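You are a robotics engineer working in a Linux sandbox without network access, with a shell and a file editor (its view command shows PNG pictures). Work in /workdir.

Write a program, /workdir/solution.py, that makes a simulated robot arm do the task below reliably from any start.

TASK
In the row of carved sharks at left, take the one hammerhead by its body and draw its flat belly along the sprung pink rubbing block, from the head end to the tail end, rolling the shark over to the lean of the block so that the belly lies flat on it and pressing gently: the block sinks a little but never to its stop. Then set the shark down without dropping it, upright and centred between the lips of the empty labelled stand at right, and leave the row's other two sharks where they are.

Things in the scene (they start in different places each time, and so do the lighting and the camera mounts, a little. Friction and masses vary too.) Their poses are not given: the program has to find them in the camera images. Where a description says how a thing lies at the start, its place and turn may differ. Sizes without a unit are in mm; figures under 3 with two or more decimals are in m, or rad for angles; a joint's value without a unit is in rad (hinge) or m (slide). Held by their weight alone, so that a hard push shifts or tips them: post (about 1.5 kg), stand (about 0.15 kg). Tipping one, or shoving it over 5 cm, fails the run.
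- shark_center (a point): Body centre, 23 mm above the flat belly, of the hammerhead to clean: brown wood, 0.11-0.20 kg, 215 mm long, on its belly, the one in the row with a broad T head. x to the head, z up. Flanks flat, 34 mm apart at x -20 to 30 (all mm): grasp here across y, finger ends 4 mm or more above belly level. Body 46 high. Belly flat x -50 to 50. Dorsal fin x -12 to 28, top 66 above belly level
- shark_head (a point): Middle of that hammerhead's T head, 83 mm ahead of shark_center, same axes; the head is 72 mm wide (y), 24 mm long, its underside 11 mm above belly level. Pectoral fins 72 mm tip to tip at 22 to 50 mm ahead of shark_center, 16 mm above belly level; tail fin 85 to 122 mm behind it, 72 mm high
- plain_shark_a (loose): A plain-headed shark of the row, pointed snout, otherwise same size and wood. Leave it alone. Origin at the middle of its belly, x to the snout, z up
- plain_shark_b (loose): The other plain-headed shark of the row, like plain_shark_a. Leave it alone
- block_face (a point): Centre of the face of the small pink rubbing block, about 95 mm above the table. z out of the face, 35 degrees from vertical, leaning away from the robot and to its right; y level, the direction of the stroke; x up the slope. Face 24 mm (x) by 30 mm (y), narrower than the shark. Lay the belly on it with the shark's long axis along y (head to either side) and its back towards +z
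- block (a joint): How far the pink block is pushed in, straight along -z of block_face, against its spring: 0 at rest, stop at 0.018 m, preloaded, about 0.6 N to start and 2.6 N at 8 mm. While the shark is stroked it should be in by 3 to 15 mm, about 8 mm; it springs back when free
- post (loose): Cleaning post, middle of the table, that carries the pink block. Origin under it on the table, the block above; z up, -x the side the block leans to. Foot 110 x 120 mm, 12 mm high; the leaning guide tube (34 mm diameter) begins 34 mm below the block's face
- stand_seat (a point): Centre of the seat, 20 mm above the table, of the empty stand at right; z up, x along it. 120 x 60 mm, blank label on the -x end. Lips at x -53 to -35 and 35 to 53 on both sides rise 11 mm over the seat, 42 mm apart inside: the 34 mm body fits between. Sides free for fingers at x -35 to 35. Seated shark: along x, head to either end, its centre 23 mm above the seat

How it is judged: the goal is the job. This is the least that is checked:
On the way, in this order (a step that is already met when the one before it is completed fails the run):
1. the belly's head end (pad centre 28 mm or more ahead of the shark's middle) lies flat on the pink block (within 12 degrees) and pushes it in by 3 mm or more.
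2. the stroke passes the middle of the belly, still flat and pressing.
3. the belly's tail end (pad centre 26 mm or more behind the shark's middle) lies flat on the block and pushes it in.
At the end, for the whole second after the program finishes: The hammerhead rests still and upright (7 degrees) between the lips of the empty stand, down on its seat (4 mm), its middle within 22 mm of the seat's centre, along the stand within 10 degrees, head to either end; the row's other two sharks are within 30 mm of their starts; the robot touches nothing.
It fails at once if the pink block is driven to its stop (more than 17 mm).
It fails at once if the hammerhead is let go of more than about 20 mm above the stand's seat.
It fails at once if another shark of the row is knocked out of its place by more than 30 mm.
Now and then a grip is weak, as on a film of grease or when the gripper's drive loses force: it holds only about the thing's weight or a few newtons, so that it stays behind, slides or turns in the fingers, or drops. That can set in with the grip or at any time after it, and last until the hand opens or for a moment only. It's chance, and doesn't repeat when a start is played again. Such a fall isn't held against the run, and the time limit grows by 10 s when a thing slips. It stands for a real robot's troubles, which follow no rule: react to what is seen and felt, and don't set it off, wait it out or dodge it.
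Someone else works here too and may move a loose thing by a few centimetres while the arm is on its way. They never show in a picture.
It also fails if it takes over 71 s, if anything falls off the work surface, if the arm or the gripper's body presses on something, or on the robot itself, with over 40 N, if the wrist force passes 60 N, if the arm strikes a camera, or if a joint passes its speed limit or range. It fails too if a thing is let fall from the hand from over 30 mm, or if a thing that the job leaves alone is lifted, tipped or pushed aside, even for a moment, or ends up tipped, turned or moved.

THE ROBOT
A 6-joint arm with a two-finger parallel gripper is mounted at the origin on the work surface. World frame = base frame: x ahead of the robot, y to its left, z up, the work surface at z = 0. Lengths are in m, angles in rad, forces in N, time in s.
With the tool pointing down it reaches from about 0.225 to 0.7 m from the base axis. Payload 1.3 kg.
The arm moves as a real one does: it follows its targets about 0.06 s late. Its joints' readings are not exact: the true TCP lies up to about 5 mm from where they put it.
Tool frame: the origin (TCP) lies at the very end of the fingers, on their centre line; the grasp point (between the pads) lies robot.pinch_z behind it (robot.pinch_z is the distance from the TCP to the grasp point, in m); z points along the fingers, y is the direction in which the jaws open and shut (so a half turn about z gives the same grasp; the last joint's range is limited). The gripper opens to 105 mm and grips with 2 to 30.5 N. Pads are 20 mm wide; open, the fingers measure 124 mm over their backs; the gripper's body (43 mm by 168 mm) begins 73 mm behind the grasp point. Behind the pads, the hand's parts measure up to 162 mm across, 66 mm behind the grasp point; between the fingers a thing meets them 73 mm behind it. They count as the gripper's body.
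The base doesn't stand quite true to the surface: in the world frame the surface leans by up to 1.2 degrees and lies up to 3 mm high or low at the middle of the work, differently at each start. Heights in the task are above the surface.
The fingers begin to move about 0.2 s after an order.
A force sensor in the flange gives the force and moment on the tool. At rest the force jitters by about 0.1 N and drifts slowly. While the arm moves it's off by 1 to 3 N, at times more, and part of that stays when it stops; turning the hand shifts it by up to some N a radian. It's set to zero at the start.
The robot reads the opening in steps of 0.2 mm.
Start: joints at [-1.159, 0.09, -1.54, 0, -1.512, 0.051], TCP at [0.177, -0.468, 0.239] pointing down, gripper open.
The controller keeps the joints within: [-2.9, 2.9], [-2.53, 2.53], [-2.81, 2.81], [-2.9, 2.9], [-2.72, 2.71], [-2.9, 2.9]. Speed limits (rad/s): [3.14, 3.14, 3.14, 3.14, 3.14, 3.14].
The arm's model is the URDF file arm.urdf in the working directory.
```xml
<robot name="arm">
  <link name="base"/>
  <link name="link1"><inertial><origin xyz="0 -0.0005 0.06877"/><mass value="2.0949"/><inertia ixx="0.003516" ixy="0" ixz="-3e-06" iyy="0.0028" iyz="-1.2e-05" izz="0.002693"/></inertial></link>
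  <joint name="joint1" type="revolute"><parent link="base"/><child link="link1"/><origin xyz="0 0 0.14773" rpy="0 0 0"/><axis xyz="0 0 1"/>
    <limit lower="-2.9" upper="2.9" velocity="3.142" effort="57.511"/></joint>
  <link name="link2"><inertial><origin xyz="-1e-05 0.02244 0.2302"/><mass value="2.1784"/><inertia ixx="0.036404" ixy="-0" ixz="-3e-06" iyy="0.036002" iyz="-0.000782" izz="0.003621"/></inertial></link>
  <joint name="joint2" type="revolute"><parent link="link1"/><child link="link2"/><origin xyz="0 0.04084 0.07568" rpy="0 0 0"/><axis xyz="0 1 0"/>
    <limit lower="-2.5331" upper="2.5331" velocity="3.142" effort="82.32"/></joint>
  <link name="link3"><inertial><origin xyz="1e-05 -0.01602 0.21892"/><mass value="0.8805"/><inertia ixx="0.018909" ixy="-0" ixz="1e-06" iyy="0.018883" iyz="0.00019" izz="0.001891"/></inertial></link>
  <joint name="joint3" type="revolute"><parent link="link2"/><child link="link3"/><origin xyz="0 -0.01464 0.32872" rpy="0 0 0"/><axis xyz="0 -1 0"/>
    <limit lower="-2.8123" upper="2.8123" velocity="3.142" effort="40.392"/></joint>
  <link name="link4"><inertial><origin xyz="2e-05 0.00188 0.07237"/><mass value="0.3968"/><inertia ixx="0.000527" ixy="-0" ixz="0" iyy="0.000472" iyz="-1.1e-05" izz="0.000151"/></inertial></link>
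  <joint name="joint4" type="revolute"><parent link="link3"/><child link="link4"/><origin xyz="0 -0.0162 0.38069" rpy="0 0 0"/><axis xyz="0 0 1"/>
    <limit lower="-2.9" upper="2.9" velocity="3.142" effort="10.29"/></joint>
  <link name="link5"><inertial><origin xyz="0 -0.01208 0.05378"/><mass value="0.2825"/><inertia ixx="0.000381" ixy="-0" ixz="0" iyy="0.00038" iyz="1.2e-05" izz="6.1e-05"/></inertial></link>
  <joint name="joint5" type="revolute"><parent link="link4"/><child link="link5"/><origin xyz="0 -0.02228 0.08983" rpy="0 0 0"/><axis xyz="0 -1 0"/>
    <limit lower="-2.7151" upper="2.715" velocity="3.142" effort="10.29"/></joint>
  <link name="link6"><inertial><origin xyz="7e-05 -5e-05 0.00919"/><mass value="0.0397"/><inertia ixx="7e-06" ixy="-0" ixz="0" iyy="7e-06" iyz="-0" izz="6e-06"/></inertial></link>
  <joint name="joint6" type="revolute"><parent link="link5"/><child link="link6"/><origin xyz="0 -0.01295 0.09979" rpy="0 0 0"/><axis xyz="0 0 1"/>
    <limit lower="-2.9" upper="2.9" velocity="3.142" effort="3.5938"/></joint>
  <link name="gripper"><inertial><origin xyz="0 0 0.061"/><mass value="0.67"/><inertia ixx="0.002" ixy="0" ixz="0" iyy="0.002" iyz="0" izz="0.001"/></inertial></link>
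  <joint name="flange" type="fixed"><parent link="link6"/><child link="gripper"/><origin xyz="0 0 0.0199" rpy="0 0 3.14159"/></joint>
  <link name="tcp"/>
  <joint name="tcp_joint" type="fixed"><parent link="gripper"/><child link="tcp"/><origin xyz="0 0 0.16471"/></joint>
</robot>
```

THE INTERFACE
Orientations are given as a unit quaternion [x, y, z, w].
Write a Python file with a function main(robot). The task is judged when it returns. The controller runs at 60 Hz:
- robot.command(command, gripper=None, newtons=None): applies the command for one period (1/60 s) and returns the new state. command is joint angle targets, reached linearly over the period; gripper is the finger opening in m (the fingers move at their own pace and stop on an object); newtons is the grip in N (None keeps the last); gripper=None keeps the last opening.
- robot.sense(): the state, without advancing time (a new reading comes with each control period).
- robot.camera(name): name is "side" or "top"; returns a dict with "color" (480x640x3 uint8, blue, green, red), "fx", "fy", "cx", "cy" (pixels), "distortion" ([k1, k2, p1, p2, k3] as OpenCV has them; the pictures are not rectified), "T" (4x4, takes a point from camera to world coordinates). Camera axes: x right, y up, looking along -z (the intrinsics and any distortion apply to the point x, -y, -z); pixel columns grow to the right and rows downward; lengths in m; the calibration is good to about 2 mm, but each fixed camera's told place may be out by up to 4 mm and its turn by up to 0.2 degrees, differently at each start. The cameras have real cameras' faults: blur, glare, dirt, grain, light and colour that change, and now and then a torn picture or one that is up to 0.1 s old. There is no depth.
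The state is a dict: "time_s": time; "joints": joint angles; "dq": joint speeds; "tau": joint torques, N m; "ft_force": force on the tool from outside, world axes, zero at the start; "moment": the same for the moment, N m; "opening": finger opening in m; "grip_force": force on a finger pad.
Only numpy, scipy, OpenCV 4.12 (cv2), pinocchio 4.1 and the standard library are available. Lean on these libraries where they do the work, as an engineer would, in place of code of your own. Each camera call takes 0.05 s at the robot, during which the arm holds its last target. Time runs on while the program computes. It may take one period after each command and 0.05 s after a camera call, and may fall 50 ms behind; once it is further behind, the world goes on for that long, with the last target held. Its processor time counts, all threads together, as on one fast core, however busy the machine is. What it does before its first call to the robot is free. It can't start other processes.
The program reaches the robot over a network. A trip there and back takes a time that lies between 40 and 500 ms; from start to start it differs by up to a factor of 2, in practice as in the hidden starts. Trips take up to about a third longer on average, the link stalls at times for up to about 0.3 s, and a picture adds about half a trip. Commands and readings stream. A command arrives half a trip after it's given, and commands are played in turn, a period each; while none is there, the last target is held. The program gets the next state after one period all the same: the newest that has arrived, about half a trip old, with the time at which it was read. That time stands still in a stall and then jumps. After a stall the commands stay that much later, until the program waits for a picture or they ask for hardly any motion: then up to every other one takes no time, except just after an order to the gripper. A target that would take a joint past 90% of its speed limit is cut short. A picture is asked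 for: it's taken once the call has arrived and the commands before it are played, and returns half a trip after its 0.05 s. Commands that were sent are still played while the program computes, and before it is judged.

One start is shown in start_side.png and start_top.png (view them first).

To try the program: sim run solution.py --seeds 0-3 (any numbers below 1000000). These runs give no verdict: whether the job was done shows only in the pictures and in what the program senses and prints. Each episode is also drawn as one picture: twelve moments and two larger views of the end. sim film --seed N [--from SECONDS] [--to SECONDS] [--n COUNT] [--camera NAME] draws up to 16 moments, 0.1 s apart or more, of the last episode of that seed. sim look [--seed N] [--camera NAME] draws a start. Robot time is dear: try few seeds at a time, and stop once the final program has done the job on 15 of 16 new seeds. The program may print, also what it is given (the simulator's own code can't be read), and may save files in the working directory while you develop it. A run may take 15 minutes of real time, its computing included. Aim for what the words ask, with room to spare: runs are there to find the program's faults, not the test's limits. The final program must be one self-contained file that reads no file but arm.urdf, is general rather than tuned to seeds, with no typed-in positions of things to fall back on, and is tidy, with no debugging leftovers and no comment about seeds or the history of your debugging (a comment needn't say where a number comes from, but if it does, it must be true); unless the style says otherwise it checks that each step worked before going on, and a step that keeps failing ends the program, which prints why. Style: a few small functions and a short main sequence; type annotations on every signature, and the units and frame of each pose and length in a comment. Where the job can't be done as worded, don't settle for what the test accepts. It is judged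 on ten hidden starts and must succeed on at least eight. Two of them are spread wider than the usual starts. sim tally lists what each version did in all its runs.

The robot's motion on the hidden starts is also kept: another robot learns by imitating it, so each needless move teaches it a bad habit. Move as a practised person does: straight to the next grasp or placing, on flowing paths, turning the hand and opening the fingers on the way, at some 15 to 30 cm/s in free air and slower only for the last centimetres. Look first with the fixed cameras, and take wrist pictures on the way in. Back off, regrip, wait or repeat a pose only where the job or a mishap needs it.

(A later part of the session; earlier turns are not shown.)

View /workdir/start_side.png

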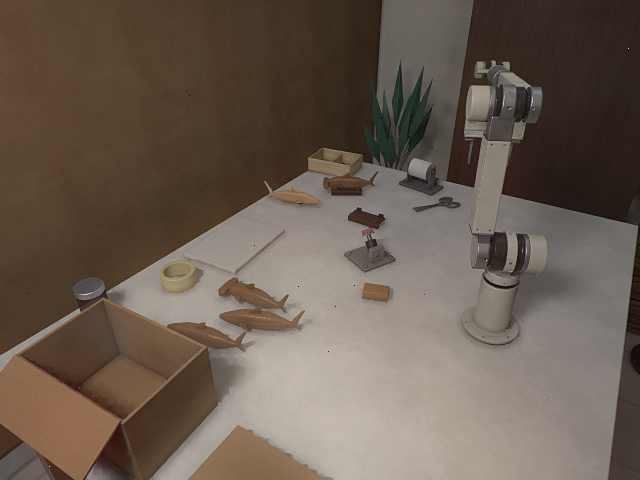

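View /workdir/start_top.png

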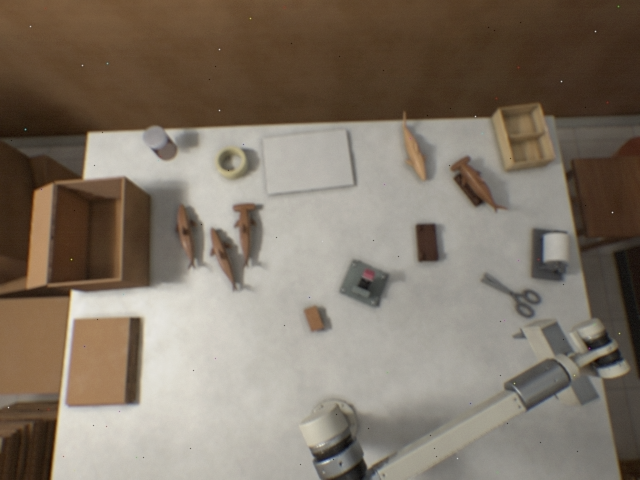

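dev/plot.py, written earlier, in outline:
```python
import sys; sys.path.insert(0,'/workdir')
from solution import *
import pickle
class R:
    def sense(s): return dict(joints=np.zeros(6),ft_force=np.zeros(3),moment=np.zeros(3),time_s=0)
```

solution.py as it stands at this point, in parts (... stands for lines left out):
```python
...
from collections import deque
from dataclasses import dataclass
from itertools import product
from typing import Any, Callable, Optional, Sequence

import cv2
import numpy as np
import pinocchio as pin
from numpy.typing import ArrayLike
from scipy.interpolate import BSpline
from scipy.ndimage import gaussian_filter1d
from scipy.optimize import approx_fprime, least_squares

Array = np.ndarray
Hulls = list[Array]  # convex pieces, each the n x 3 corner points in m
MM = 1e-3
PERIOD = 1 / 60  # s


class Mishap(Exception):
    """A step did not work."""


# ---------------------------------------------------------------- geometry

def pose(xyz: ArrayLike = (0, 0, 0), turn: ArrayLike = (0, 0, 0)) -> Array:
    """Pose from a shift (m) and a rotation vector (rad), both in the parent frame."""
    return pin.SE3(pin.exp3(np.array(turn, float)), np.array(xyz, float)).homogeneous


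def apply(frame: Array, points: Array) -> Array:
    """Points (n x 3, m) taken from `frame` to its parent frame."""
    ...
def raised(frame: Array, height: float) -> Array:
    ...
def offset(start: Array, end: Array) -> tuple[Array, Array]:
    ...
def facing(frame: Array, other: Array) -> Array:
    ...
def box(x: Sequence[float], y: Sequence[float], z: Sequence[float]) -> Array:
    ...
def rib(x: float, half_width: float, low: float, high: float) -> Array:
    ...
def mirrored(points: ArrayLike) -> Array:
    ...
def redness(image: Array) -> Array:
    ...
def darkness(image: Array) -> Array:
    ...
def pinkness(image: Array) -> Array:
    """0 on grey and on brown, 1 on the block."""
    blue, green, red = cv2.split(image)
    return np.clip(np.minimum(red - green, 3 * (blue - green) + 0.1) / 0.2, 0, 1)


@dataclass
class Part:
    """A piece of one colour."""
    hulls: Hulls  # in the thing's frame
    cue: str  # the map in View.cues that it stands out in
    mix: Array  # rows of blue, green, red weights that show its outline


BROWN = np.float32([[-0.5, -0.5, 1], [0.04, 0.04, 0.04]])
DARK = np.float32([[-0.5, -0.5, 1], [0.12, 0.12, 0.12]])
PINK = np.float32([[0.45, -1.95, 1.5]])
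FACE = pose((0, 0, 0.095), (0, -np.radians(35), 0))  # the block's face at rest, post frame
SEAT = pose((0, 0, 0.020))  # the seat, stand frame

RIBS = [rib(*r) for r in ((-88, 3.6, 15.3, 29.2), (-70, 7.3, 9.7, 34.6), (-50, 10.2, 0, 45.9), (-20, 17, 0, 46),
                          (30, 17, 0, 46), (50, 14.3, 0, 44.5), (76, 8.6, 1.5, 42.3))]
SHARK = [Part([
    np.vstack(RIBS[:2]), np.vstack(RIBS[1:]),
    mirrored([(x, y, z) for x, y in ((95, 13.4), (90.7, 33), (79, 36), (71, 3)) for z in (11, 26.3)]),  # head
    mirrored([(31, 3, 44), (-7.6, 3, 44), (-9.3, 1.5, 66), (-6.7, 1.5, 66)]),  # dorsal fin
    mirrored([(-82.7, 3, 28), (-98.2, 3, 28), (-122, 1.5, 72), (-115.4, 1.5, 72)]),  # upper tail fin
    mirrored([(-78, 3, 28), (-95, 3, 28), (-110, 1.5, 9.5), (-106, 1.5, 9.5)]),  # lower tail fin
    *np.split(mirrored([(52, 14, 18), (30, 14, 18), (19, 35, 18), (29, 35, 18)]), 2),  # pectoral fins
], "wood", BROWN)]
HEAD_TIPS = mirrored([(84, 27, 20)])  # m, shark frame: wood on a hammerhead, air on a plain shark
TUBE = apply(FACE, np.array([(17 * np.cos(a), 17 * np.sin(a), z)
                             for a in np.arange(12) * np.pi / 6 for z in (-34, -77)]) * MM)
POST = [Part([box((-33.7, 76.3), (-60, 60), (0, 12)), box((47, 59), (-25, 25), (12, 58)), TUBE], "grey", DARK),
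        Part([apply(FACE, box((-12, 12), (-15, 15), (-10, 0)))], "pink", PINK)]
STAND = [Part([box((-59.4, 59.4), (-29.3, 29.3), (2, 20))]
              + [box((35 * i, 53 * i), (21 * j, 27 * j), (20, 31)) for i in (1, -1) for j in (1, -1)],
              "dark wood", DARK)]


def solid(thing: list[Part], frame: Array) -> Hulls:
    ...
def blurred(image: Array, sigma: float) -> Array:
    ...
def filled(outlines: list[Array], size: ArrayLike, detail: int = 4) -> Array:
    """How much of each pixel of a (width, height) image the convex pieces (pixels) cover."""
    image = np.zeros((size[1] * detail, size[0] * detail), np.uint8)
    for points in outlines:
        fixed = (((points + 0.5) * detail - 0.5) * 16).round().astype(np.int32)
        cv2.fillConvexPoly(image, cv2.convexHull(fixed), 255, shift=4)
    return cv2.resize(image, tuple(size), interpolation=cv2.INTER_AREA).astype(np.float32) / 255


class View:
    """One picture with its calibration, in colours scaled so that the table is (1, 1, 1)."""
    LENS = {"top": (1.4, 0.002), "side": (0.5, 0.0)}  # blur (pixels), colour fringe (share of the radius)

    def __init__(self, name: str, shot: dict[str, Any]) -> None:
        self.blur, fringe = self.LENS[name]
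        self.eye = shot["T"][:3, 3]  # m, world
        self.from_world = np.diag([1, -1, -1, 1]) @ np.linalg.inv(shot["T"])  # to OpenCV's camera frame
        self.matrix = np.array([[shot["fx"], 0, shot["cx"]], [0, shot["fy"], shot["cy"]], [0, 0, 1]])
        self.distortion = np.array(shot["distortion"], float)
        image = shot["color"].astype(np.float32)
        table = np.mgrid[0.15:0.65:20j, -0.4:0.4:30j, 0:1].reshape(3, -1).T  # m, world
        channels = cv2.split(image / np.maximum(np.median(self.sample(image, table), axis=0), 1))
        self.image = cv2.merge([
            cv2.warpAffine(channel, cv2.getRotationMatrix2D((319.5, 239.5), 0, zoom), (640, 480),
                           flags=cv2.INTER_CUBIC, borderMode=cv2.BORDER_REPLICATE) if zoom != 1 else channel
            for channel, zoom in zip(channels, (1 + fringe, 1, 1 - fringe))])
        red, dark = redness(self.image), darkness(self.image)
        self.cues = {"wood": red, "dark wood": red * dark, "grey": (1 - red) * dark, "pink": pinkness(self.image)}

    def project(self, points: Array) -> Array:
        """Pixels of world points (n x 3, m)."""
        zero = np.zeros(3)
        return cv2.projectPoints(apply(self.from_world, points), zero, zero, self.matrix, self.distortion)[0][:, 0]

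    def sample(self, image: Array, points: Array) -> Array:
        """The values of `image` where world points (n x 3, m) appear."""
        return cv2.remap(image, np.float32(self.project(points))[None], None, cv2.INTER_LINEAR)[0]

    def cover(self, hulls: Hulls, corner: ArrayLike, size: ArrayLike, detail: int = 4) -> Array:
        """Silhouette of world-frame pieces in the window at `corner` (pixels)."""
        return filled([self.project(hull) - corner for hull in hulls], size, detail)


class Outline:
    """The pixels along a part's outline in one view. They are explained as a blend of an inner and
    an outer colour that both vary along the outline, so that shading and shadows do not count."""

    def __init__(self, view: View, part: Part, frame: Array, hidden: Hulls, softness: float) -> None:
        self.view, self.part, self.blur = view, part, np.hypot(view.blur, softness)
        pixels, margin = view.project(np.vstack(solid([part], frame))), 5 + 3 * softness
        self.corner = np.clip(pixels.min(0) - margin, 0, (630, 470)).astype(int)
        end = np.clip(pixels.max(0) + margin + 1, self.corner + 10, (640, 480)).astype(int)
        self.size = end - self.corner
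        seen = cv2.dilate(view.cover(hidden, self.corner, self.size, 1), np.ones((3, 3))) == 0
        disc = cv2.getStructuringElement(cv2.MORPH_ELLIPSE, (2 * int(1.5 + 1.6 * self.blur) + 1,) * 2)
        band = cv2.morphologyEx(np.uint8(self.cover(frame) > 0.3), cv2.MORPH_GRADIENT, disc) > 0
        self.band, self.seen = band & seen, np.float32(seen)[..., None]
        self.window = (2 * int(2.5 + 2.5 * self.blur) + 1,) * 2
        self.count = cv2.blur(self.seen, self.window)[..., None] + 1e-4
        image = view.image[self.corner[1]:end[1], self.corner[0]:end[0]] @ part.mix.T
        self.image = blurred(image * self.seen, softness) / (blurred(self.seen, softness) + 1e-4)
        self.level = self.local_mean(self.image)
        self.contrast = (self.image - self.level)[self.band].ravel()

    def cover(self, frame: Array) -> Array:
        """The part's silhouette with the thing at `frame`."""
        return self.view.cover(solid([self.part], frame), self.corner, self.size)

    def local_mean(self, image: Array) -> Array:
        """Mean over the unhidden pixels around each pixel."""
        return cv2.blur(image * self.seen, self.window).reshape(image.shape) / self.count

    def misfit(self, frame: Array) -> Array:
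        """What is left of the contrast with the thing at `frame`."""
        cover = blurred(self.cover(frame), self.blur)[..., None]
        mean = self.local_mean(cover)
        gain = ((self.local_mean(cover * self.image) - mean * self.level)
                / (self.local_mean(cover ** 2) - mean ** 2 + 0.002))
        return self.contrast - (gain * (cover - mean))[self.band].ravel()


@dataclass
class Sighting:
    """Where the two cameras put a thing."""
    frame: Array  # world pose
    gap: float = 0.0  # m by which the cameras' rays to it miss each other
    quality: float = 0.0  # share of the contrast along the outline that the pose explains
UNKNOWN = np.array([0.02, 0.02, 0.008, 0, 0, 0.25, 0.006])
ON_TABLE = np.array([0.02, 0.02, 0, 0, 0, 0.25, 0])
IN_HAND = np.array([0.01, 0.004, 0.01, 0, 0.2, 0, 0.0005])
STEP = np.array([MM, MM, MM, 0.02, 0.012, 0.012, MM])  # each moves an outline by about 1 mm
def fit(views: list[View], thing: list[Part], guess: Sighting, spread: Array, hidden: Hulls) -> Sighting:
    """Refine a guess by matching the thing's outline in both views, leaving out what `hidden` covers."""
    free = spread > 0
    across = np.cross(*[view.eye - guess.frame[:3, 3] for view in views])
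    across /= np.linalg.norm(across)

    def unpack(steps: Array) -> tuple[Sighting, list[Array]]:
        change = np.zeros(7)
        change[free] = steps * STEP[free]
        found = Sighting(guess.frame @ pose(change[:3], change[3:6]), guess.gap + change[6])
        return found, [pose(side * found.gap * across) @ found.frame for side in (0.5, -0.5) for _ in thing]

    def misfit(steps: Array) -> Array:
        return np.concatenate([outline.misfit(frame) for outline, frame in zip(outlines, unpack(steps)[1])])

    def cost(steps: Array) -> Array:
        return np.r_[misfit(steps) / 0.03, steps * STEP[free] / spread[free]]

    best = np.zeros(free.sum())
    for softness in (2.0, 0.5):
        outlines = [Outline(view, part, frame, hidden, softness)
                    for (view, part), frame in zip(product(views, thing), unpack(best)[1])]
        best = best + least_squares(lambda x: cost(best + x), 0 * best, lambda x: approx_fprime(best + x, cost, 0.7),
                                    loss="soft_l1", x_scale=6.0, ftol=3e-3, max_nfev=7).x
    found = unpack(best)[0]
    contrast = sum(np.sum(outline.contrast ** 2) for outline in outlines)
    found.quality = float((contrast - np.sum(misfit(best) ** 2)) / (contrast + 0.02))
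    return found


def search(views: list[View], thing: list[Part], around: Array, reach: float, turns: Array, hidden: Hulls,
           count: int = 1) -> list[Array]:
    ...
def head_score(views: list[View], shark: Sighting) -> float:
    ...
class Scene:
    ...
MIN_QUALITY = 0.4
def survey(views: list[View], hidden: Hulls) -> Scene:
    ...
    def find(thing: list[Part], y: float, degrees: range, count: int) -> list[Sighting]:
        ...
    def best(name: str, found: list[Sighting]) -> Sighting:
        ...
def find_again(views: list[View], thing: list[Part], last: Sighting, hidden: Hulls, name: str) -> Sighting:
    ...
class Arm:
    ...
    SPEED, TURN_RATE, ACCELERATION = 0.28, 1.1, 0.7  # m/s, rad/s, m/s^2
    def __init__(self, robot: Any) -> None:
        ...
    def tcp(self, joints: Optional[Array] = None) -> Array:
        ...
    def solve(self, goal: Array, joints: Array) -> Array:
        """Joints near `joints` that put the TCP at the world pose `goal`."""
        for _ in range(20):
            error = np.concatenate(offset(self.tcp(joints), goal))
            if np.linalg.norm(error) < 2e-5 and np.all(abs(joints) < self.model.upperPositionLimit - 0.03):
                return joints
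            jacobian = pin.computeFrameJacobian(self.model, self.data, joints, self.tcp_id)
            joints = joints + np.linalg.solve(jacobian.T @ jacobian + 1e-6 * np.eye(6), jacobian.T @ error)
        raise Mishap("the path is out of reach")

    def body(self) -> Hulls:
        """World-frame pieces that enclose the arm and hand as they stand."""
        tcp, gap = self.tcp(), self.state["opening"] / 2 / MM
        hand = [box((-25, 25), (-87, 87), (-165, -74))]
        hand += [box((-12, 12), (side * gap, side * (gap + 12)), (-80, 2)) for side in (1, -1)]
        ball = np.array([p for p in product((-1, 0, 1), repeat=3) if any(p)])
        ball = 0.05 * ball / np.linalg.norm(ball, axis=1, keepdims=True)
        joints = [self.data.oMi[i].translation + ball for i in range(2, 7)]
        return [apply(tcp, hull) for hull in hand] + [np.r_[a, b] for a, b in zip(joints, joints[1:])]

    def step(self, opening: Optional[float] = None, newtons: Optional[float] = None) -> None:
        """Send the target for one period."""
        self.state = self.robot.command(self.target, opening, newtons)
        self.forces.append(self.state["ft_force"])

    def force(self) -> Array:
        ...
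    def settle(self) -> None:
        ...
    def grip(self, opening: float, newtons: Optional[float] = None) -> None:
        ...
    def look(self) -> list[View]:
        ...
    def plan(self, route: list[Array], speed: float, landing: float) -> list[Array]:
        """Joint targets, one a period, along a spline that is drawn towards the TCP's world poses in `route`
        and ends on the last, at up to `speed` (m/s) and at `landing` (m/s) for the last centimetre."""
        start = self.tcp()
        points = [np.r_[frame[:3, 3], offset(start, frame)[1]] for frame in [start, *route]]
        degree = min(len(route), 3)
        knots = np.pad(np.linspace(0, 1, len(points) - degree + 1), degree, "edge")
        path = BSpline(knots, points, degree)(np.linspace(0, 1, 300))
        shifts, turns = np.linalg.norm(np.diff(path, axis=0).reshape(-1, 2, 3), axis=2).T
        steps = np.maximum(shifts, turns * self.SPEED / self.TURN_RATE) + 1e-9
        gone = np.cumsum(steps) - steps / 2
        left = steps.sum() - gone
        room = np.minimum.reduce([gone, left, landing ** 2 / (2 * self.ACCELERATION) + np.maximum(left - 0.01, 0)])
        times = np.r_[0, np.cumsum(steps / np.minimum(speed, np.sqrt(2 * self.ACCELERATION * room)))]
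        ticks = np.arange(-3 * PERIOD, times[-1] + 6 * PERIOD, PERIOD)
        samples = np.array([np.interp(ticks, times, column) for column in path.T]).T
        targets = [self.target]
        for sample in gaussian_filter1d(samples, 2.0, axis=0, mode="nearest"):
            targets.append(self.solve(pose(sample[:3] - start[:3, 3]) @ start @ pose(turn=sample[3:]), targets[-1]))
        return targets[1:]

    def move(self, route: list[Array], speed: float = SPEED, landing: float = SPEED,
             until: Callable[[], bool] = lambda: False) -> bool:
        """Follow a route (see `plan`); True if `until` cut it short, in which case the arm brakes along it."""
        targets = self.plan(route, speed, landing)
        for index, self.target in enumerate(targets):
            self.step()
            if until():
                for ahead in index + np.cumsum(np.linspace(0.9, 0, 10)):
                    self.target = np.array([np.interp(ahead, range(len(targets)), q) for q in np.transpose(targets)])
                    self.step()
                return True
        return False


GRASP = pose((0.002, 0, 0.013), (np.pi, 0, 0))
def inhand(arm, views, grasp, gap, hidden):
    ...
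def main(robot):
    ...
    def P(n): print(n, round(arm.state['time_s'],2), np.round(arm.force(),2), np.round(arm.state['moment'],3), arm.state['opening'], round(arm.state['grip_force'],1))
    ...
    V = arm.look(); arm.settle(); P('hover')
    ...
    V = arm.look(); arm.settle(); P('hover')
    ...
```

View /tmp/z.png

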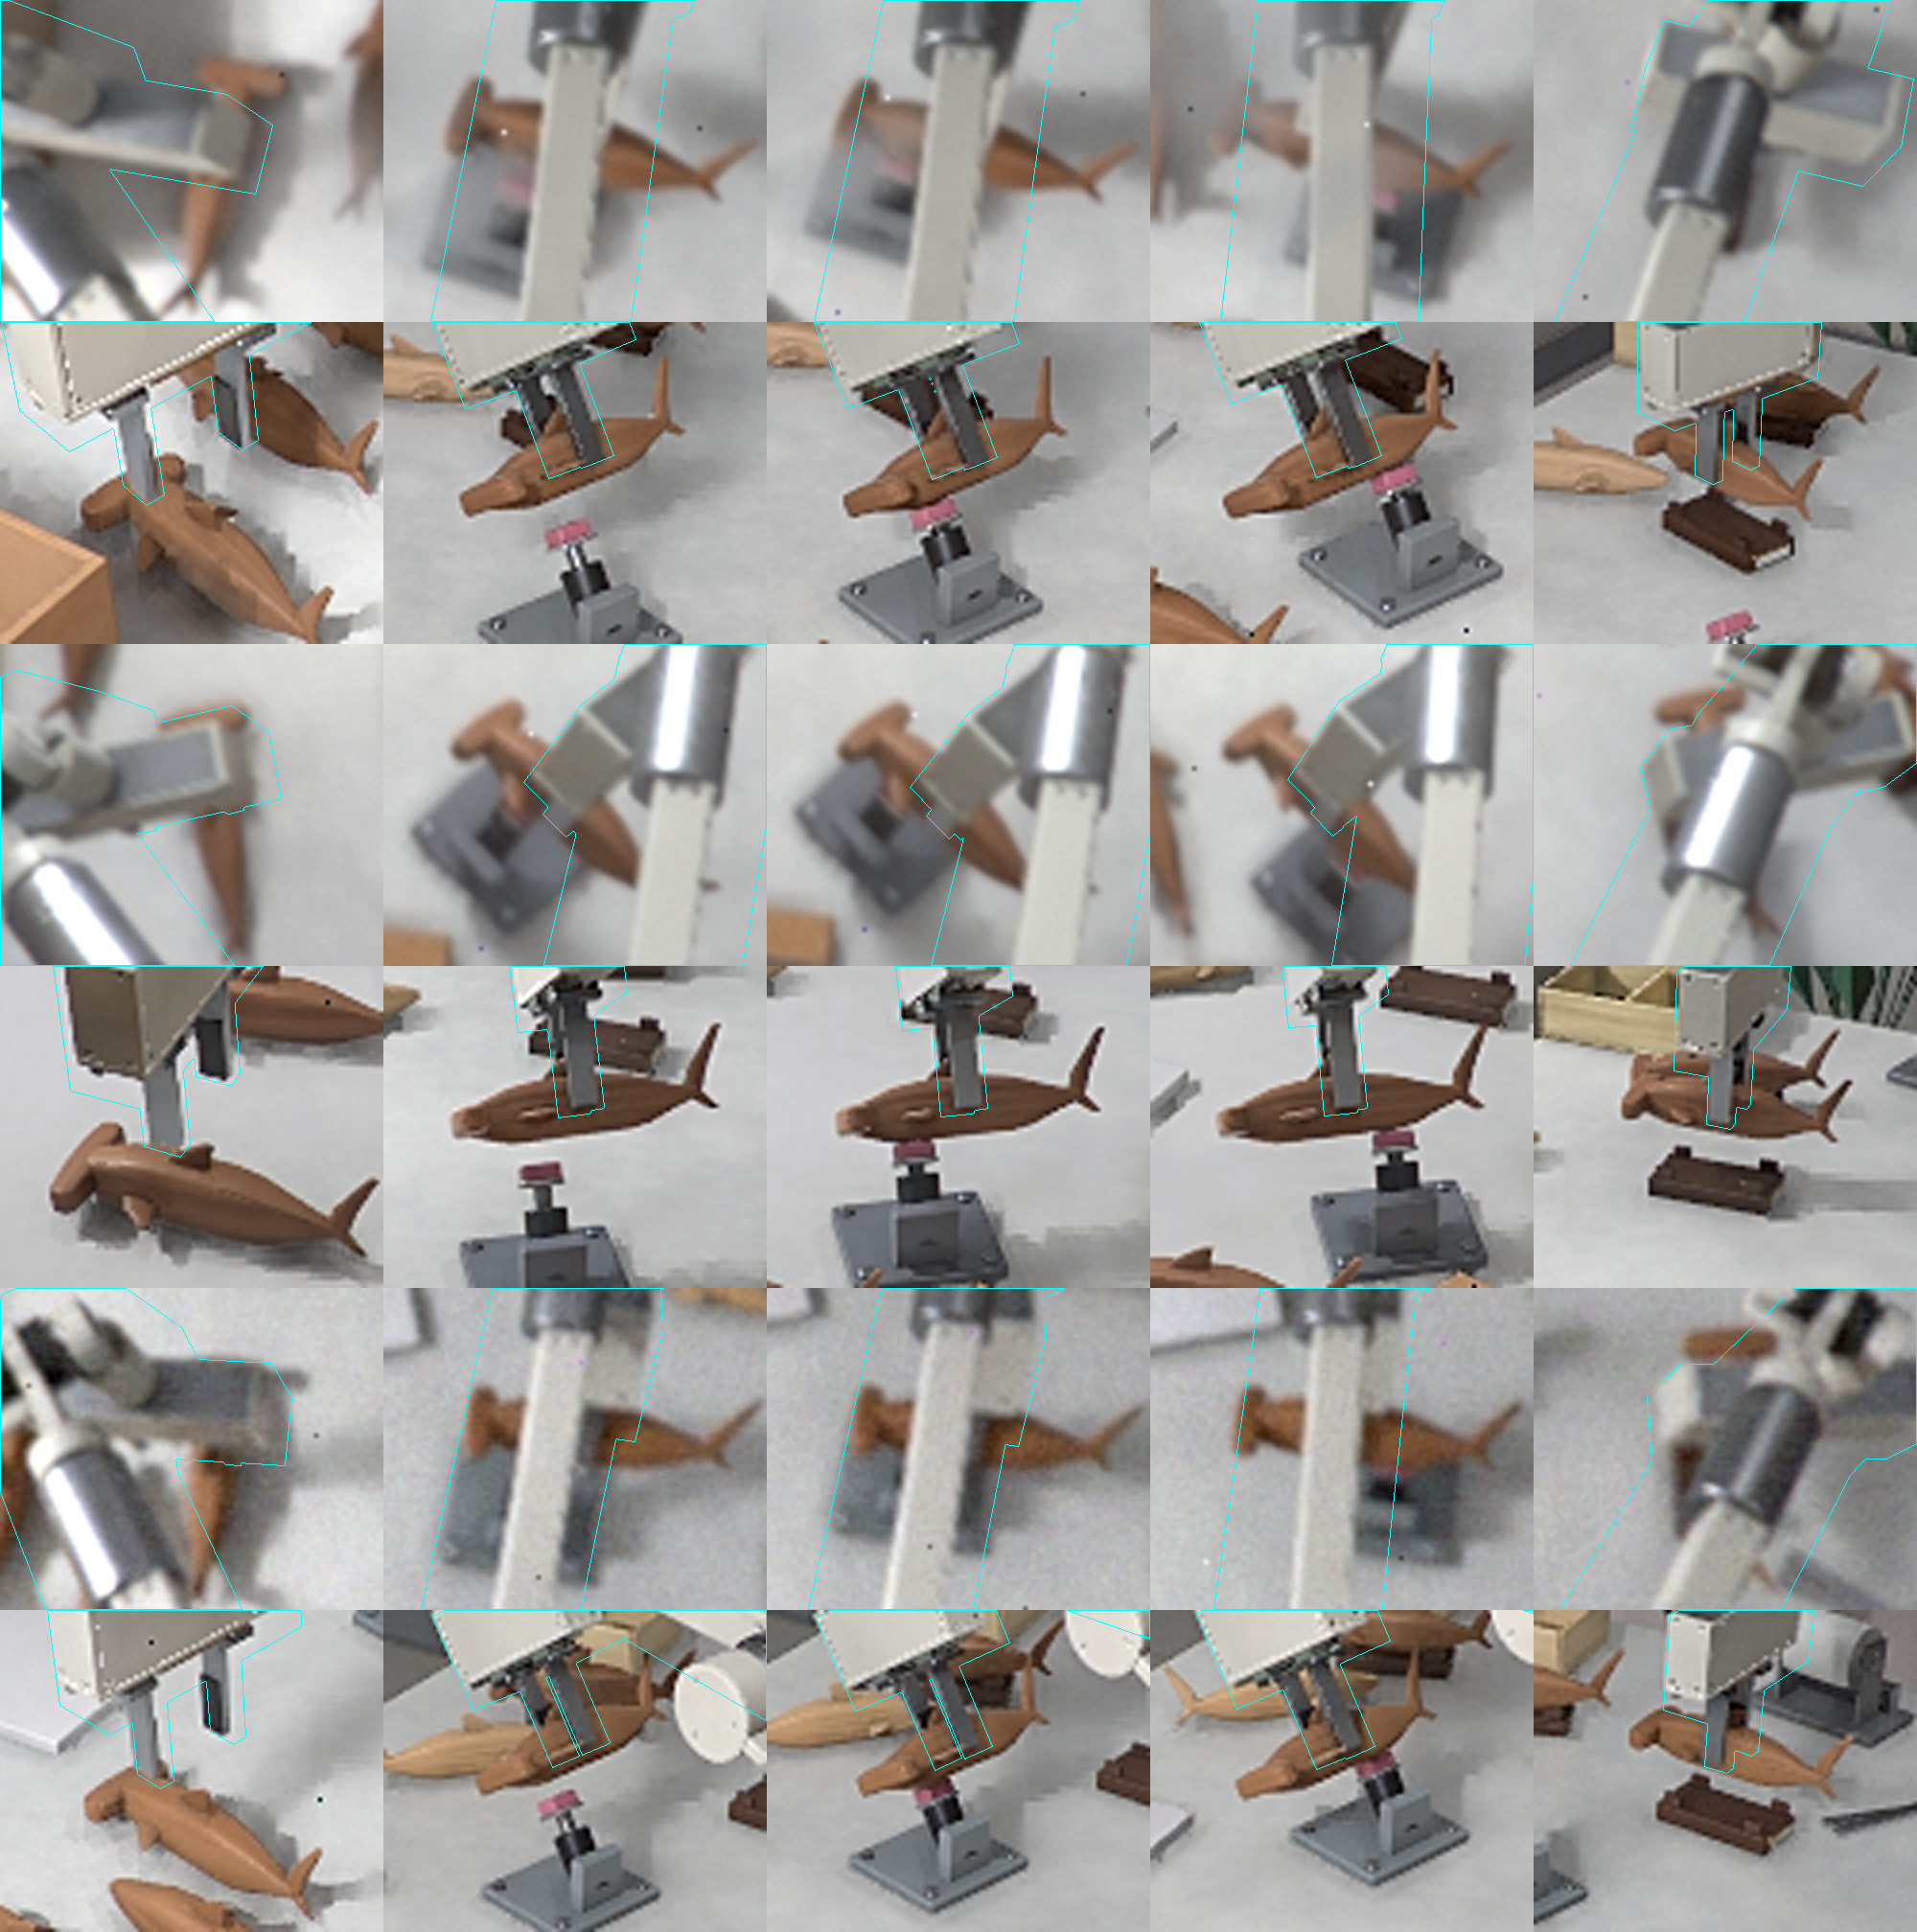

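```bash
cd /workdir; python3 - <<'E'
s=open('dev/p1.py').read()
s=s.replace('''    """A step did not work."""
''','''    """A step did not work."""


class Slip(Mishap):
    """The shark is not, or no longer, held as it should be."""
''')
s=s.replace("IN_HAND = ","SINKING = np.array([0, 0, 0.02, 0, 0, 0, 0])\nIN_HAND = ")
s=s.replace('''POST = [Part([box((-33.7''','''BLOCK = Part([box((-12, 12), (-15, 15), (-10, 0))], "pink", PINK)  # in the frame of its face
POST = [Part([box((-33.7''').replace('''Part([apply(FACE, box((-12, 12), (-15, 15), (-10, 0)))], "pink", PINK)]''','''Part([apply(FACE, BLOCK.hulls[0])], "pink", PINK)]''')
s=s.replace("    gap: float = 0.0  # m by which the cameras' rays to it miss each other\n","    gap: ArrayLike = (0, 0, 0)  # m, world: from the side camera's ray to the top camera's, which just miss\n")
s=s.replace('''    across = np.cross(*[view.eye - guess.frame[:3, 3] for view in views])
    across /= np.linalg.norm(across)
''','''    across = np.cross(views[0].eye - guess.frame[:3, 3], views[-1].eye - guess.frame[:3, 3])
    across /= np.linalg.norm(across) + 1e-9
''').replace("guess.gap + change[6])","guess.gap + change[6] * across)").replace("[pose(side * found.gap * across) @ found.frame for side in (0.5, -0.5) for _ in thing]","[pose(view.gap_share * found.gap) @ found.frame for view in views for _ in thing]")
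s=s.replace('''    LENS = {"top": (1.4, 0.002), "side": (0.5, 0.0)}  # blur (pixels), colour fringe (share of the radius)

    def __init__(self, name: str, shot: dict[str, Any]) -> None:
        self.blur, fringe = self.LENS[name]
        self.eye = shot["T"][:3, 3]  # m, world
        self.from_world = np.diag([1, -1, -1, 1]) @ np.linalg.inv(shot["T"])''','''    # Per camera: blur (pixels), colour fringe (share of the radius), share of a Sighting's gap.
    CAMERAS = {"top": (1.4, 0.002, 0.5), "side": (0.5, 0.0, -0.5)}

    def __init__(self, name: str, shot: dict[str, Any], correction: ArrayLike = (0, 0, 0)) -> None:
        """`correction` (m, world) is added to the camera's told place."""
        self.blur, fringe, self.gap_share = self.CAMERAS[name]
        camera = pose(correction) @ shot["T"]
        self.eye = camera[:3, 3]  # m, world
        self.from_world = np.diag([1, -1, -1, 1]) @ np.linalg.inv(camera)''')
open('dev/p1.py','w').write(s)
E
cat > dev/p2.py <<'E'


def find(views: list[View], thing: list[Part], y: float, degrees: range, hidden: Hulls, count: int) -> list[Sighting]:
    """Up to `count` sightings, best first, within 0.3 m of world `y` (m), with a heading among `degrees`."""
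    guesses = search(views, thing, pose((MID_REACH, y, 0)), 0.3, np.radians(degrees), hidden, count)
    found = [fit(views, thing, Sighting(guess), UNKNOWN, hidden) for guess in guesses]
    return sorted((each for each in found if is_true(views, thing, each, hidden)), key=lambda each: -each.quality)


def find_again(views: list[View], thing: list[Part], last: Sighting, hidden: Hulls) -> list[Sighting]:
    """The sighting, if any, of a thing that may have been moved; the earlier, clearer one if it has not been."""
    found = fit(views, thing, last, ON_TABLE, hidden)
    shift, turn = offset(last.frame, found.frame)
    if found.quality > MIN_QUALITY and np.linalg.norm(shift) < 0.003 and abs(turn[2]) < 0.05:
        return [last]
    guesses = search(views, thing, last.frame, 0.08, np.radians(range(-40, 41, 8)), hidden, 2)
    found = [fit(views, thing, Sighting(guess, last.gap), ON_TABLE, hidden) for guess in guesses] + [found]
    return sorted((each for each in found if is_true(views, thing, each, hidden)), key=lambda each: -each.quality)


def is_true(views: list[View], thing: list[Part], found: Sighting, hidden: Hulls) -> bool:
    """Whether the outline matches and, for the shark, the tips of the T head are wood wherever they can be seen."""
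    if thing is SHARK:
        tips = apply(found.frame, HEAD_TIPS)
        wood = np.array([view.sample(view.cues["wood"], tips) for view in views])
        seen = np.array([1 - view.sample(view.cover(hidden, (0, 0), (640, 480), 1), tips) for view in views])
        if np.any(np.sum(seen * (wood - 0.55), axis=0) < 0):
            return False
    return found.quality > MIN_QUALITY


def first(found: list[Sighting], name: str) -> Sighting:
    """The best sighting; there must be one."""
    if not found:
        raise Mishap(f"cannot see the {name}")
    return found[0]


# ---------------------------------------------------------------- moving

class Arm:
    """Smooth tool motions, and what the robot senses."""
    SPEED, ACCELERATION = 0.28, 0.7  # of the TCP: m/s, m/s^2
    TURN_RATE, JOINT_RATE = 1.1, 1.4  # rad/s
    LINKS = {2: [box((-35, 35), (-10, 55), (0, 330)), box((-48, 48), (-70, 70), (280, 377))],  # by joint frame
             3: [box((-21, 21), (-37, 5), (0, 380))],
             4: [box((-29, 29), (-29, 29), (-25, 120))],
             5: [box((-30, 30), (-45, 25), (-30, 120))]}

    def __init__(self, robot: Any) -> None:
        self.robot = robot
        self.model = pin.buildModelFromUrdf("arm.urdf")
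        self.data = self.model.createData()
        self.tcp_id = self.model.getFrameId("tcp")
        self.state = robot.sense()
        self.forces = deque([self.state["ft_force"]], maxlen=6)  # N, world axes
        self.target = np.array(self.state["joints"])  # rad
        self.camera_correction = np.zeros(3)  # m, world

    def tcp(self, joints: Optional[Array] = None) -> Array:
        """World pose of the TCP at `joints` (rad), by default the ones last read."""
        pin.framesForwardKinematics(self.model, self.data, self.state["joints"] if joints is None else joints)
        return self.data.oMf[self.tcp_id].homogeneous

    def solve(self, goal: Array, joints: Array) -> Array:
        """Joints (rad) near `joints` that put the TCP at the world pose `goal`."""
        for _ in range(30):
            error = np.concatenate(offset(self.tcp(joints), goal))
            if np.linalg.norm(error) < 2e-5 and np.all(abs(joints) < self.model.upperPositionLimit - 0.03):
                return joints
            jacobian = pin.computeFrameJacobian(self.model, self.data, joints, self.tcp_id)
            joints = joints + np.linalg.solve(jacobian.T @ jacobian + 1e-6 * np.eye(6), jacobian.T @ error)
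        raise Mishap("the path is out of reach")

    def slack(self, goal: Array) -> float:
        """How far (m) the arm is from fully stretched with the TCP at the world pose `goal`."""
        lengths = [place.translation[2] for place in self.model.jointPlacements]
        hand = lengths[6] + self.model.frames[self.tcp_id].placement.translation[2]
        return sum(lengths[3:6]) - np.linalg.norm(goal[:3, 3] - hand * goal[:3, 2] - (0, 0, sum(lengths[:3])))

    def body(self) -> Hulls:
        """World-frame pieces that enclose the arm and hand as they stand."""
        tcp, gap = self.tcp(), self.state["opening"] / 2 / MM
        hand = [box((-25, 25), (-87, 87), (-165, -76))]
        hand += [box((-12, 12), (side * gap, side * (gap + 12)), (-80, 2)) for side in (1, -1)]
        return [apply(tcp, hull) for hull in hand] + [
            apply(self.data.oMi[joint].homogeneous, hull) for joint, hulls in self.LINKS.items() for hull in hulls]

    def step(self, opening: Optional[float] = None, newtons: Optional[float] = None) -> None:
        """Send the target for one period."""
        self.state = self.robot.command(self.target, opening, newtons)
        self.forces.append(self.state["ft_force"])

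    def force(self) -> Array:
        """Force on the tool (N, world axes) over the last six readings."""
        return np.mean(self.forces, axis=0)

    def settle(self) -> None:
        """Hold until the readings, which come late, show the arm at rest near its target."""
        for _ in range(45):
            self.step()
            if np.max(abs(self.state["dq"])) < 0.02 and np.max(abs(self.state["joints"] - self.target)) < 0.02:
                return

    def grip(self, opening: float, newtons: Optional[float] = None) -> None:
        """Order the fingers to `opening` (m) and wait until they have got there or stopped on something."""
        before, openings = self.state["opening"], {}
        self.step(opening, newtons)
        for _ in range(120):
            self.step()
            now = openings[self.state["time_s"]] = self.state["opening"]
            if abs(now - opening) < 0.002 or abs(now - before) > 0.003 > 6 * np.ptp(list(openings.values())[-5:]):
                return

    def look(self, cameras: Sequence[str] = ("top", "side")) -> list[View]:
        """Pictures with the arm at rest."""
        self.settle()
        views = [View(name, self.robot.camera(name), self.camera_correction) for name in cameras]
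        self.state = self.robot.sense()
        self.forces.extend([self.state["ft_force"]] * self.forces.maxlen)
        return views

    def plan(self, route: list[Array], speed: float, landing: float) -> Array:
        """Joint targets, one a period, along a spline that is drawn towards the TCP's world poses in `route`
        and ends on the last, at up to `speed` (m/s), slowing to `landing` (m/s) for the last centimetre."""
        start = self.tcp(self.target)
        points = [np.r_[frame[:3, 3] - start[:3, 3], offset(start, frame)[1]] for frame in [start, *route]]
        degree = min(len(route), 3)
        knots = np.pad(np.linspace(0, 1, len(points) - degree + 1), degree, "edge")
        path, joints = BSpline(knots, points, degree)(np.linspace(0, 1, 100)), [self.target]
        for point in path[1:]:
            joints.append(self.solve(pose(point[:3]) @ start @ pose(turn=point[3:]), joints[-1]))
        shifts, turns = np.linalg.norm(np.diff(path, axis=0).reshape(-1, 2, 3), axis=2).T
        swings = abs(np.diff(joints, axis=0)).max(1)
        steps = np.max([shifts, self.SPEED * turns / self.TURN_RATE, self.SPEED * swings / self.JOINT_RATE], axis=0)
        way = np.r_[0, np.cumsum(steps + 1e-9)]  # m; a turn counts as the shift that takes as long
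        marks = np.linspace(0, way[-1], 2000)
        gone = (marks[1:] + marks[:-1]) / 2
        left = way[-1] - gone
        pace = np.minimum(np.sqrt(2 * self.ACCELERATION * np.minimum(gone, left)),
                          np.minimum(speed, landing + 4 * np.maximum(left - 0.01, 0)))
        times = np.r_[0, np.cumsum(np.diff(marks) / pace)]
        progress = np.interp(np.arange(-2 * PERIOD, times[-1] + 4 * PERIOD, PERIOD), times, marks)
        return make_interp_spline(way, joints, k=1)(gaussian_filter1d(progress, 2.0, mode="nearest"))

    def move(self, route: list[Array], speed: float = SPEED, landing: float = SPEED,
             until: Callable[[], bool] = lambda: False) -> bool:
        """Follow a route (see `plan`); True if `until` cut it short, in which case the arm brakes along it."""
        targets = self.plan(route, speed, landing)
        for index, self.target in enumerate(targets):
            self.step()
            if until():
                braking = np.minimum(index + np.cumsum(np.linspace(0.9, 0.1, 9)), len(targets) - 1)
                for self.target in make_interp_spline(range(len(targets)), targets, k=1)(braking):
                    self.step()
                return True
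        return False
E
sed -i 's/import BSpline/import BSpline, make_interp_spline/; s/^STEP = \(.*\)$/STEP = \1\nMIN_QUALITY = 0.4\nMID_REACH = 0.48  # m, world x: searches cover the reach of the arm around this/' dev/p1.py
cat > dev/p3.py <<'E'


# ---------------------------------------------------------------- the job

OPENING = 0.060  # m: clears the 34 mm body and keeps off the neighbours
GRIP = 28.0  # N
STROKE = 0.038  # m, shark x: the block's centre travels from +STROKE to -STROKE
DEPTH = 0.008  # m by which the block is pushed in
TRIES = 5


@dataclass
class Job:
    """What is known of the things, and how far the work has got."""
    shark: Sighting  # where it last lay
    post: Sighting
    stand: Sighting
    grasp: Optional[Array] = None  # the TCP's pose in the shark frame, while the shark is held
    lost: bool = False  # the shark has to be searched for
    rubbed: bool = False


def survey(arm: Arm) -> Job:
    """Find the hammerhead at left, the post in the middle and the stand at right."""
    views, hidden = arm.look(), arm.body()
    shark = first(find(views, SHARK, 0.27, range(-50, 51, 10), hidden, 4), "hammerhead")
    post = first(find(views, POST, 0.0, range(95, 200, 10), hidden, 1), "post")
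    stand = first(find(views, STAND, -0.3, range(-90, 90, 12), hidden + solid(POST, post.frame), 1), "empty stand")
    # The middle of the table is close to z = 0, so most of the height seen there is the cameras' error.
    middle = np.mean([each.frame[:3, 3] for each in (shark, post, stand)], axis=0)
    rays = [(middle - view.eye) / np.linalg.norm(middle - view.eye) for view in views]
    spread = np.linalg.inv(sum(np.eye(3) - np.outer(ray, ray) for ray in rays))
    arm.camera_correction = -0.75 * middle[2] * spread[2] / spread[2, 2]
    for each in (shark, post, stand):
        each.frame = pose(arm.camera_correction) @ each.frame
    return Job(shark, post, stand)


def on_block(job: Job, along: float, depth: float, ease: float = 0.0) -> Array:
    """World pose of the shark, head to the left, with the block pushed in by `depth` (m) under the point
    `along` (m, shark x) of its belly, and rolled `ease` (rad) less than the block leans."""
    face = job.post.frame @ FACE @ pose((0, 0, -depth), (0, ease, 0))
    return face @ pose(turn=(0, 0, -np.pi / 2)) @ pose((-along, 0, 0))


def stroke_slack(arm: Arm, job: Job, grasp: Array, ease: float = 0.0) -> float:
    """The least reach (m) the arm has to spare over the block, for a TCP pose `grasp` in the shark frame."""
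    return min(arm.slack(raised(on_block(job, x, -0.004, ease), 0.025) @ grasp) for x in (STROKE, -STROKE))


def choose_grasp(arm: Arm, job: Job) -> Array:
    """TCP pose in the shark frame: from above, or leaning along the shark if the block is far to reach."""
    grasps = [pose((0.003, 0, 0.014 + 0.005 * abs(lean)), (0, lean, 0)) @ pose(turn=(np.pi, 0, 0))
              for lean in np.radians((0, -10, -20, -30))]
    return max(grasps, key=lambda grasp: min(stroke_slack(arm, job, grasp), 0.015))


def slipping(arm: Arm) -> bool:
    """Whether the fingers have lost their full grip on the 34 mm body."""
    return not 0.031 < arm.state["opening"] < 0.038 or arm.state["grip_force"] < 0.5 * GRIP


def carry(arm: Arm, job: Job, route: list[Array], **pace: float) -> None:
    """Move the held shark by way of its world poses in `route`."""
    if arm.move([frame @ job.grasp for frame in route], until=lambda: slipping(arm), **pace):
        raise Slip("the grip gave way")


def held(arm: Arm, job: Job) -> Array:
    """World pose of the shark in the hand."""
    return arm.tcp() @ np.linalg.inv(job.grasp)


def check_hold(arm: Arm, job: Job, views: list[View], near: Sighting) -> None:
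    """See how the shark sits in the hand. Seen next to the thing `near`, it shares that thing's camera
    errors, so they drop out of the next move together with the arm's own."""
    expected = held(arm, job)
    hidden = arm.body() + solid(POST[1:], job.post.frame)
    seen = fit(views, SHARK, Sighting(expected, near.gap), IN_HAND, hidden)
    shift, turn = offset(expected, seen.frame)
    print("  #hold", np.round(shift / MM, 1), np.round(np.degrees(turn[1]), 1), round(seen.quality, 2))
    if seen.quality < 0.3 or np.linalg.norm(shift) > 0.016 or abs(turn[1]) > np.radians(6):
        raise Slip("the shark has moved in the fingers")
    job.grasp = np.linalg.inv(seen.frame) @ arm.tcp()


def pick(arm: Arm, job: Job) -> None:
    """Go over the hammerhead, see that it is still there, and grip its flanks."""
    grasp = choose_grasp(arm, job)
    above = raised(job.shark.frame @ grasp, 0.08)
    here = arm.tcp()
    rise = min(0.1, np.linalg.norm((above - here)[:2, 3]))  # m
    arm.step(OPENING)
    climb = [raised(here, above[2, 3] + rise - here[2, 3])] if here[2, 3] < above[2, 3] + rise else []
    arm.move([*climb, raised(above, rise), above])
    found = find_again(arm.look(), SHARK, job.shark, arm.body())
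    job.lost = not found
    job.shark = first(found, "hammerhead where it was")
    goal, free = job.shark.frame @ grasp, arm.force()
    print("  #pick", np.round(job.shark.frame[:3, 3] / MM), round(job.shark.quality, 2), "lean", round(grasp[0, 2], 2))
    if arm.move([raised(goal, 0.075), raised(goal, 0.05), goal], landing=0.05,
                until=lambda: (arm.force() - free)[2] > 7):
        arm.move([raised(goal, 0.08)])
        raise Mishap("a finger met something on the way down")
    arm.grip(0.0, GRIP)
    if slipping(arm):
        arm.grip(OPENING)
        raise Mishap("the fingers did not close firmly on the body")
    job.grasp = grasp


def block_depth(arm: Arm, job: Job) -> float:
    """How far (m) the side camera sees the block pushed in."""
    views, face = arm.look(["side"]), job.post.frame @ FACE
    guess = Sighting(face @ pose((0, 0, -DEPTH)), job.post.gap)
    seen = fit(views, [BLOCK], guess, SINKING, arm.body())
    print("  #depth", round(-offset(face, seen.frame)[0][2] / MM, 1), round(seen.quality, 2))
    if seen.quality < MIN_QUALITY:
        raise Mishap("cannot see the block under the shark")
    return -offset(face, seen.frame)[0][2]


def reach_block(arm: Arm, job: Job) -> float:
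    """Bring the head end over the block. Returns the roll (rad) that has to be given up to reach it."""
    def least_ease() -> float:
        return max(np.radians(range(9)), key=lambda ease: min(stroke_slack(arm, job, job.grasp, ease), 0.005))

    start, hover = held(arm, job), raised(on_block(job, STROKE, -0.004, least_ease()), 0.025)
    if np.linalg.norm((hover - start)[:3, 3]) > 0.1:
        half_rolled = raised(on_block(job, STROKE, 0, np.radians(15)), 0.085)
        carry(arm, job, [raised(start, 0.11), raised(start, 0.17), half_rolled, hover], landing=0.1)
    else:
        carry(arm, job, [hover])
    views = arm.look()
    job.post = first(find_again(views, POST, job.post, arm.body() + solid(SHARK, held(arm, job))), "post")
    check_hold(arm, job, views, job.post)
    print("  #post", np.round(job.post.frame[:3, 3] / MM), round(job.post.quality, 2), "ease", least_ease(), round(stroke_slack(arm, job, job.grasp), 3))
    return least_ease()


def rub(arm: Arm, job: Job) -> None:
    """Press the belly's head end on the block and draw it along to the tail end."""
    ease = reach_block(arm, job)
    free, normal = arm.force(), (job.post.frame @ FACE)[:3, 2]

    def press(route: list[Array], **pace: float) -> None:
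        if arm.move([frame @ job.grasp for frame in route], **pace,
                    until=lambda: slipping(arm) or (arm.force() - free) @ normal > 5.5):
            raise Slip("the grip gave way") if slipping(arm) else Mishap("the block pushes back too hard")

    try:
        close = on_block(job, STROKE, -0.004, ease)
        press([raised(close, 0.02), close, on_block(job, STROKE, DEPTH, ease)], speed=0.12, landing=0.03)
        aim, head_depth = DEPTH, block_depth(arm, job)
        print("  #force", round((arm.force() - free) @ normal, 2))
        if abs(head_depth - DEPTH) > 0.0025:
            aim += np.clip(DEPTH - head_depth, -0.006, 0.004)
            press([on_block(job, STROKE, aim, ease)], speed=0.03)
            head_depth = block_depth(arm, job)
        if head_depth < 0.0045:
            raise Slip("the shark gives way instead of the block")
        press([on_block(job, -STROKE, aim, ease)], speed=0.05)
        tail_depth = block_depth(arm, job)
        print("  #force", round((arm.force() - free) @ normal, 2))
        if tail_depth < 0.004:
            raise Slip("the tail end did not keep the block in")
    except Mishap:
        arm.move([raised(arm.tcp(arm.target), 0.035)], speed=0.1)
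        raise
    job.rubbed = True
    print(f"rubbed: block in by {head_depth / MM:.1f} mm at the head end, {tail_depth / MM:.1f} mm at the tail end")


def touch_down(arm: Arm, job: Job, rest: Array) -> float:
    """Lower the shark towards the world pose `rest` until it is borne; returns its height (m) above that pose."""
    free, height = arm.force(), held(arm, job)[2, 3] - rest[2, 3]

    def borne() -> bool:
        return (arm.force() - free)[2] > (2.5 if held(arm, job)[2, 3] - rest[2, 3] < 0.015 else 6.0)

    for heights in ((0.8 * height, 0.5 * height, 0.3 * height, -0.005), (-0.008,), (-0.014,)):
        arm.move([raised(rest, z) @ job.grasp for z in heights], landing=0.01, until=borne)
        arm.settle()
        if borne():
            print("  #touch", round((held(arm, job)[2, 3] - rest[2, 3]) / MM, 1), np.round(arm.force() - free, 1), len(heights))
            return held(arm, job)[2, 3] - rest[2, 3]
    raise Mishap("nothing bears the shark where it should rest")


def let_go(arm: Arm, job: Job) -> None:
    """Open the fingers and draw them up clear of the shark."""
    arm.grip(OPENING)
    job.grasp = None
    arm.move([raised(arm.tcp(), 0.08)])


def seat(arm: Arm, job: Job) -> None:
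    """Set the shark down between the lips of the stand and see that it rests there."""
    start, place = held(arm, job), (job.stand.frame @ SEAT)[:3, 3]
    # The last of the turn is left for the way down: in line with the forearm, the top camera cannot see the shark.
    hover = pose(place + (0, 0, 0.09), (0, 0, np.arctan2(place[1], place[0]) + np.radians(60)))
    if np.linalg.norm(start[:2, 3] - place[:2]) > 0.05:
        clear = raised(on_block(job, -STROKE, 0, np.radians(15)), 0.08)
        carry(arm, job, [raised(start @ pose((0, 0, 0.01)), 0.025), clear, raised(hover, 0.06), hover], landing=0.1)
    else:
        carry(arm, job, [raised(start, hover[2, 3] - start[2, 3]), hover])
    views = arm.look()
    hidden = arm.body() + solid(SHARK, held(arm, job)) + solid(POST, job.post.frame)
    job.stand = first(find_again(views, STAND, job.stand, hidden), "stand")
    check_hold(arm, job, views, job.stand)
    rest = facing(job.stand.frame @ SEAT, hover)
    if touch_down(arm, job, rest) > 0.007:
        raise Mishap("the shark came down on a lip of the stand")
    let_go(arm, job)
    views = arm.look()
    hidden = arm.body() + solid(POST, job.post.frame)
    job.shark = fit(views, SHARK, Sighting(rest, job.stand.gap), ON_TABLE, hidden)
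    shift, turn = offset(rest, job.shark.frame)
    print("  #end", round(job.shark.quality, 2))
    if job.shark.quality < MIN_QUALITY or abs(shift[0]) > 0.015 or abs(shift[1]) > 0.011 or abs(turn[2]) > 0.14:
        raise Mishap("the shark does not rest between the lips")
    print(f"seated: {shift[0] / MM:.1f} mm along and {shift[1] / MM:.1f} mm across from the seat's centre")


def put_back(arm: Arm, job: Job) -> None:
    """After a slip: if the shark is still in the hand, set it down where it lay, for a new grip."""
    views, pinch = arm.look(), pose((0, 0, -arm.robot.pinch_z))
    if arm.state["opening"] < 0.002:
        job.grasp, job.lost = None, np.linalg.norm((arm.tcp() - job.shark.frame)[:2, 3]) > 0.04
        return
    guesses = [arm.tcp() @ pinch @ pose((0, 0, sag), (0, pitch, 0)) @ np.linalg.inv(job.grasp @ pinch)
               for sag, pitch in [(0.02, 0), *product([0], np.radians(range(-60, 61, 20)))]]
    seen = max((fit(views, SHARK, Sighting(guess, job.post.gap), IN_HAND, arm.body()) for guess in guesses),
               key=lambda each: each.quality)
    print("  #back", offset(held(arm, job), seen.frame), seen.quality)
    if seen.quality > MIN_QUALITY:
        job.grasp = np.linalg.inv(seen.frame) @ arm.tcp()
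    start, rest = held(arm, job), job.shark.frame
    if np.linalg.norm((start - rest)[:2, 3]) > 0.02:
        route = [raised(start, 0.16 - start[2, 3]), raised(rest, 0.16), raised(rest, 0.09)]
        arm.move([frame @ job.grasp for frame in route], until=lambda: arm.state["opening"] < 0.002)
        arm.settle()
    if arm.state["opening"] < 0.002:
        job.grasp, job.lost = None, True
        return
    touch_down(arm, job, rest)
    let_go(arm, job)


def search_table(arm: Arm, job: Job) -> None:
    """Draw the arm back out of the cameras' way and find the hammerhead around where the hand was."""
    here = arm.tcp()
    arm.step(OPENING)
    arm.move([raised(here, 0.05), pose((0.25, np.copysign(0.2, here[1, 3]), 0.22), (np.pi, 0, 0))])
    found = find(arm.look(), SHARK, here[1, 3], range(-180, 180, 10), arm.body(), 5)
    job.shark, job.lost = first(found, "hammerhead upright on the table"), False


def main(robot: Any) -> None:
    """Pick, rub, seat; after a mishap, go on from the step that is still to do."""
    cv2.setNumThreads(1)
    arm, job, slipped = Arm(robot), None, False
    for _ in range(TRIES):
        try:
            job = job or survey(arm)
            if slipped:
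                put_back(arm, job)
            if job.lost:
                search_table(arm, job)
            if job.grasp is None:
                pick(arm, job)
            if not job.rubbed:
                rub(arm, job)
            seat(arm, job)
            return
        except Mishap as mishap:
            print(f"{arm.state['time_s']:.1f} s: {mishap}")
            slipped = isinstance(mishap, Slip)
    print(f"giving up after {TRIES} tries")
E
cat dev/p1.py dev/p2.py dev/p3.py > solution.py; cat > dev/t4.py <<'E'
from plot import *
import time
class Fake:
    pinch_z=.0115
    def __init__(s,d): s.d=dict(d); s.q=np.array([-1.159, 0.09, -1.54, 0, -1.512, 0.051])
    def sense(s): return dict(joints=s.q,dq=np.zeros(6),ft_force=np.zeros(3),time_s=0,opening=.034,grip_force=28)
    def command(s,q,g=None,n=None): s.q=q; return s.sense()
    def camera(s,n): return s.d[n]
if __name__=='__main__':
  for i in range(12):
    a=Arm(Fake(pickle.load(open(f'dev/data/seed{i}.pkl','rb')))); j=survey(a); g=choose_grasp(a,j)
    print(i,np.round(a.camera_correction/MM,1),np.round(j.shark.frame[:3,3]/MM),round(g[0,2],2),round(stroke_slack(a,j,g),3),np.round(on_block(j,0,0,.1)[:3,[0,2]].T,2).tolist())
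E
python3 dev/t4.py
```

```text
0 [-0.6  0.5  1.9] [496. 414.   9.] 0.0 0.14 [[0.31, 0.95, 0.0], [0.47, -0.15, 0.87]]
1 [ 0.9 -1.  -3.1] [430. 364.   3.] 0.0 0.175 [[0.73, 0.68, 0.0], [0.33, -0.36, 0.87]]
2 [-0.8  1.   2.5] [529. 221.   6.] 0.0 0.016 [[0.27, 0.96, 0.0], [0.47, -0.13, 0.87]]
3 [-0.1  0.1  0.3] [515. 302.   1.] 0.0 0.091 [[0.68, 0.73, 0.0], [0.36, -0.33, 0.87]]
4 [ 0.2 -0.2 -0.7] [571. 239.   1.] 0.0 0.067 [[0.23, 0.97, 0.0], [0.48, -0.11, 0.87]]
5 [-0.5  0.4  1.6] [475. 366.   7.] 0.0 0.076 [[0.6, 0.8, 0.0], [0.39, -0.29, 0.87]]
6 [ 0.9 -0.8 -2.6] [530. 392.   3.] 0.0 0.025 [[0.71, 0.71, 0.0], [0.35, -0.35, 0.87]]
7 [-0.2  0.2  0.5] [525. 378.   8.] 0.34 0.018 [[0.26, 0.97, 0.0], [0.47, -0.13, 0.87]]
8 [ 0.4 -0.6 -1.5] [523. 217.   1.] 0.0 0.108 [[0.68, 0.73, 0.0], [0.36, -0.33, 0.87]]
9 [-2.9  2.9  9.4] [539. 324.  -2.] 0.17 0.019 [[0.41, 0.91, 0.0], [0.45, -0.2, 0.87]]
10 [-1.1  1.1  3.9] [507. 381.   3.] 0.0 0.102 [[0.74, 0.67, 0.0], [0.33, -0.36, 0.87]]
11 [-0.1  0.1  0.2] [377. 246.   0.] 0.0 0.136 [[0.45, 0.9, 0.0], [0.44, -0.22, 0.87]]
```

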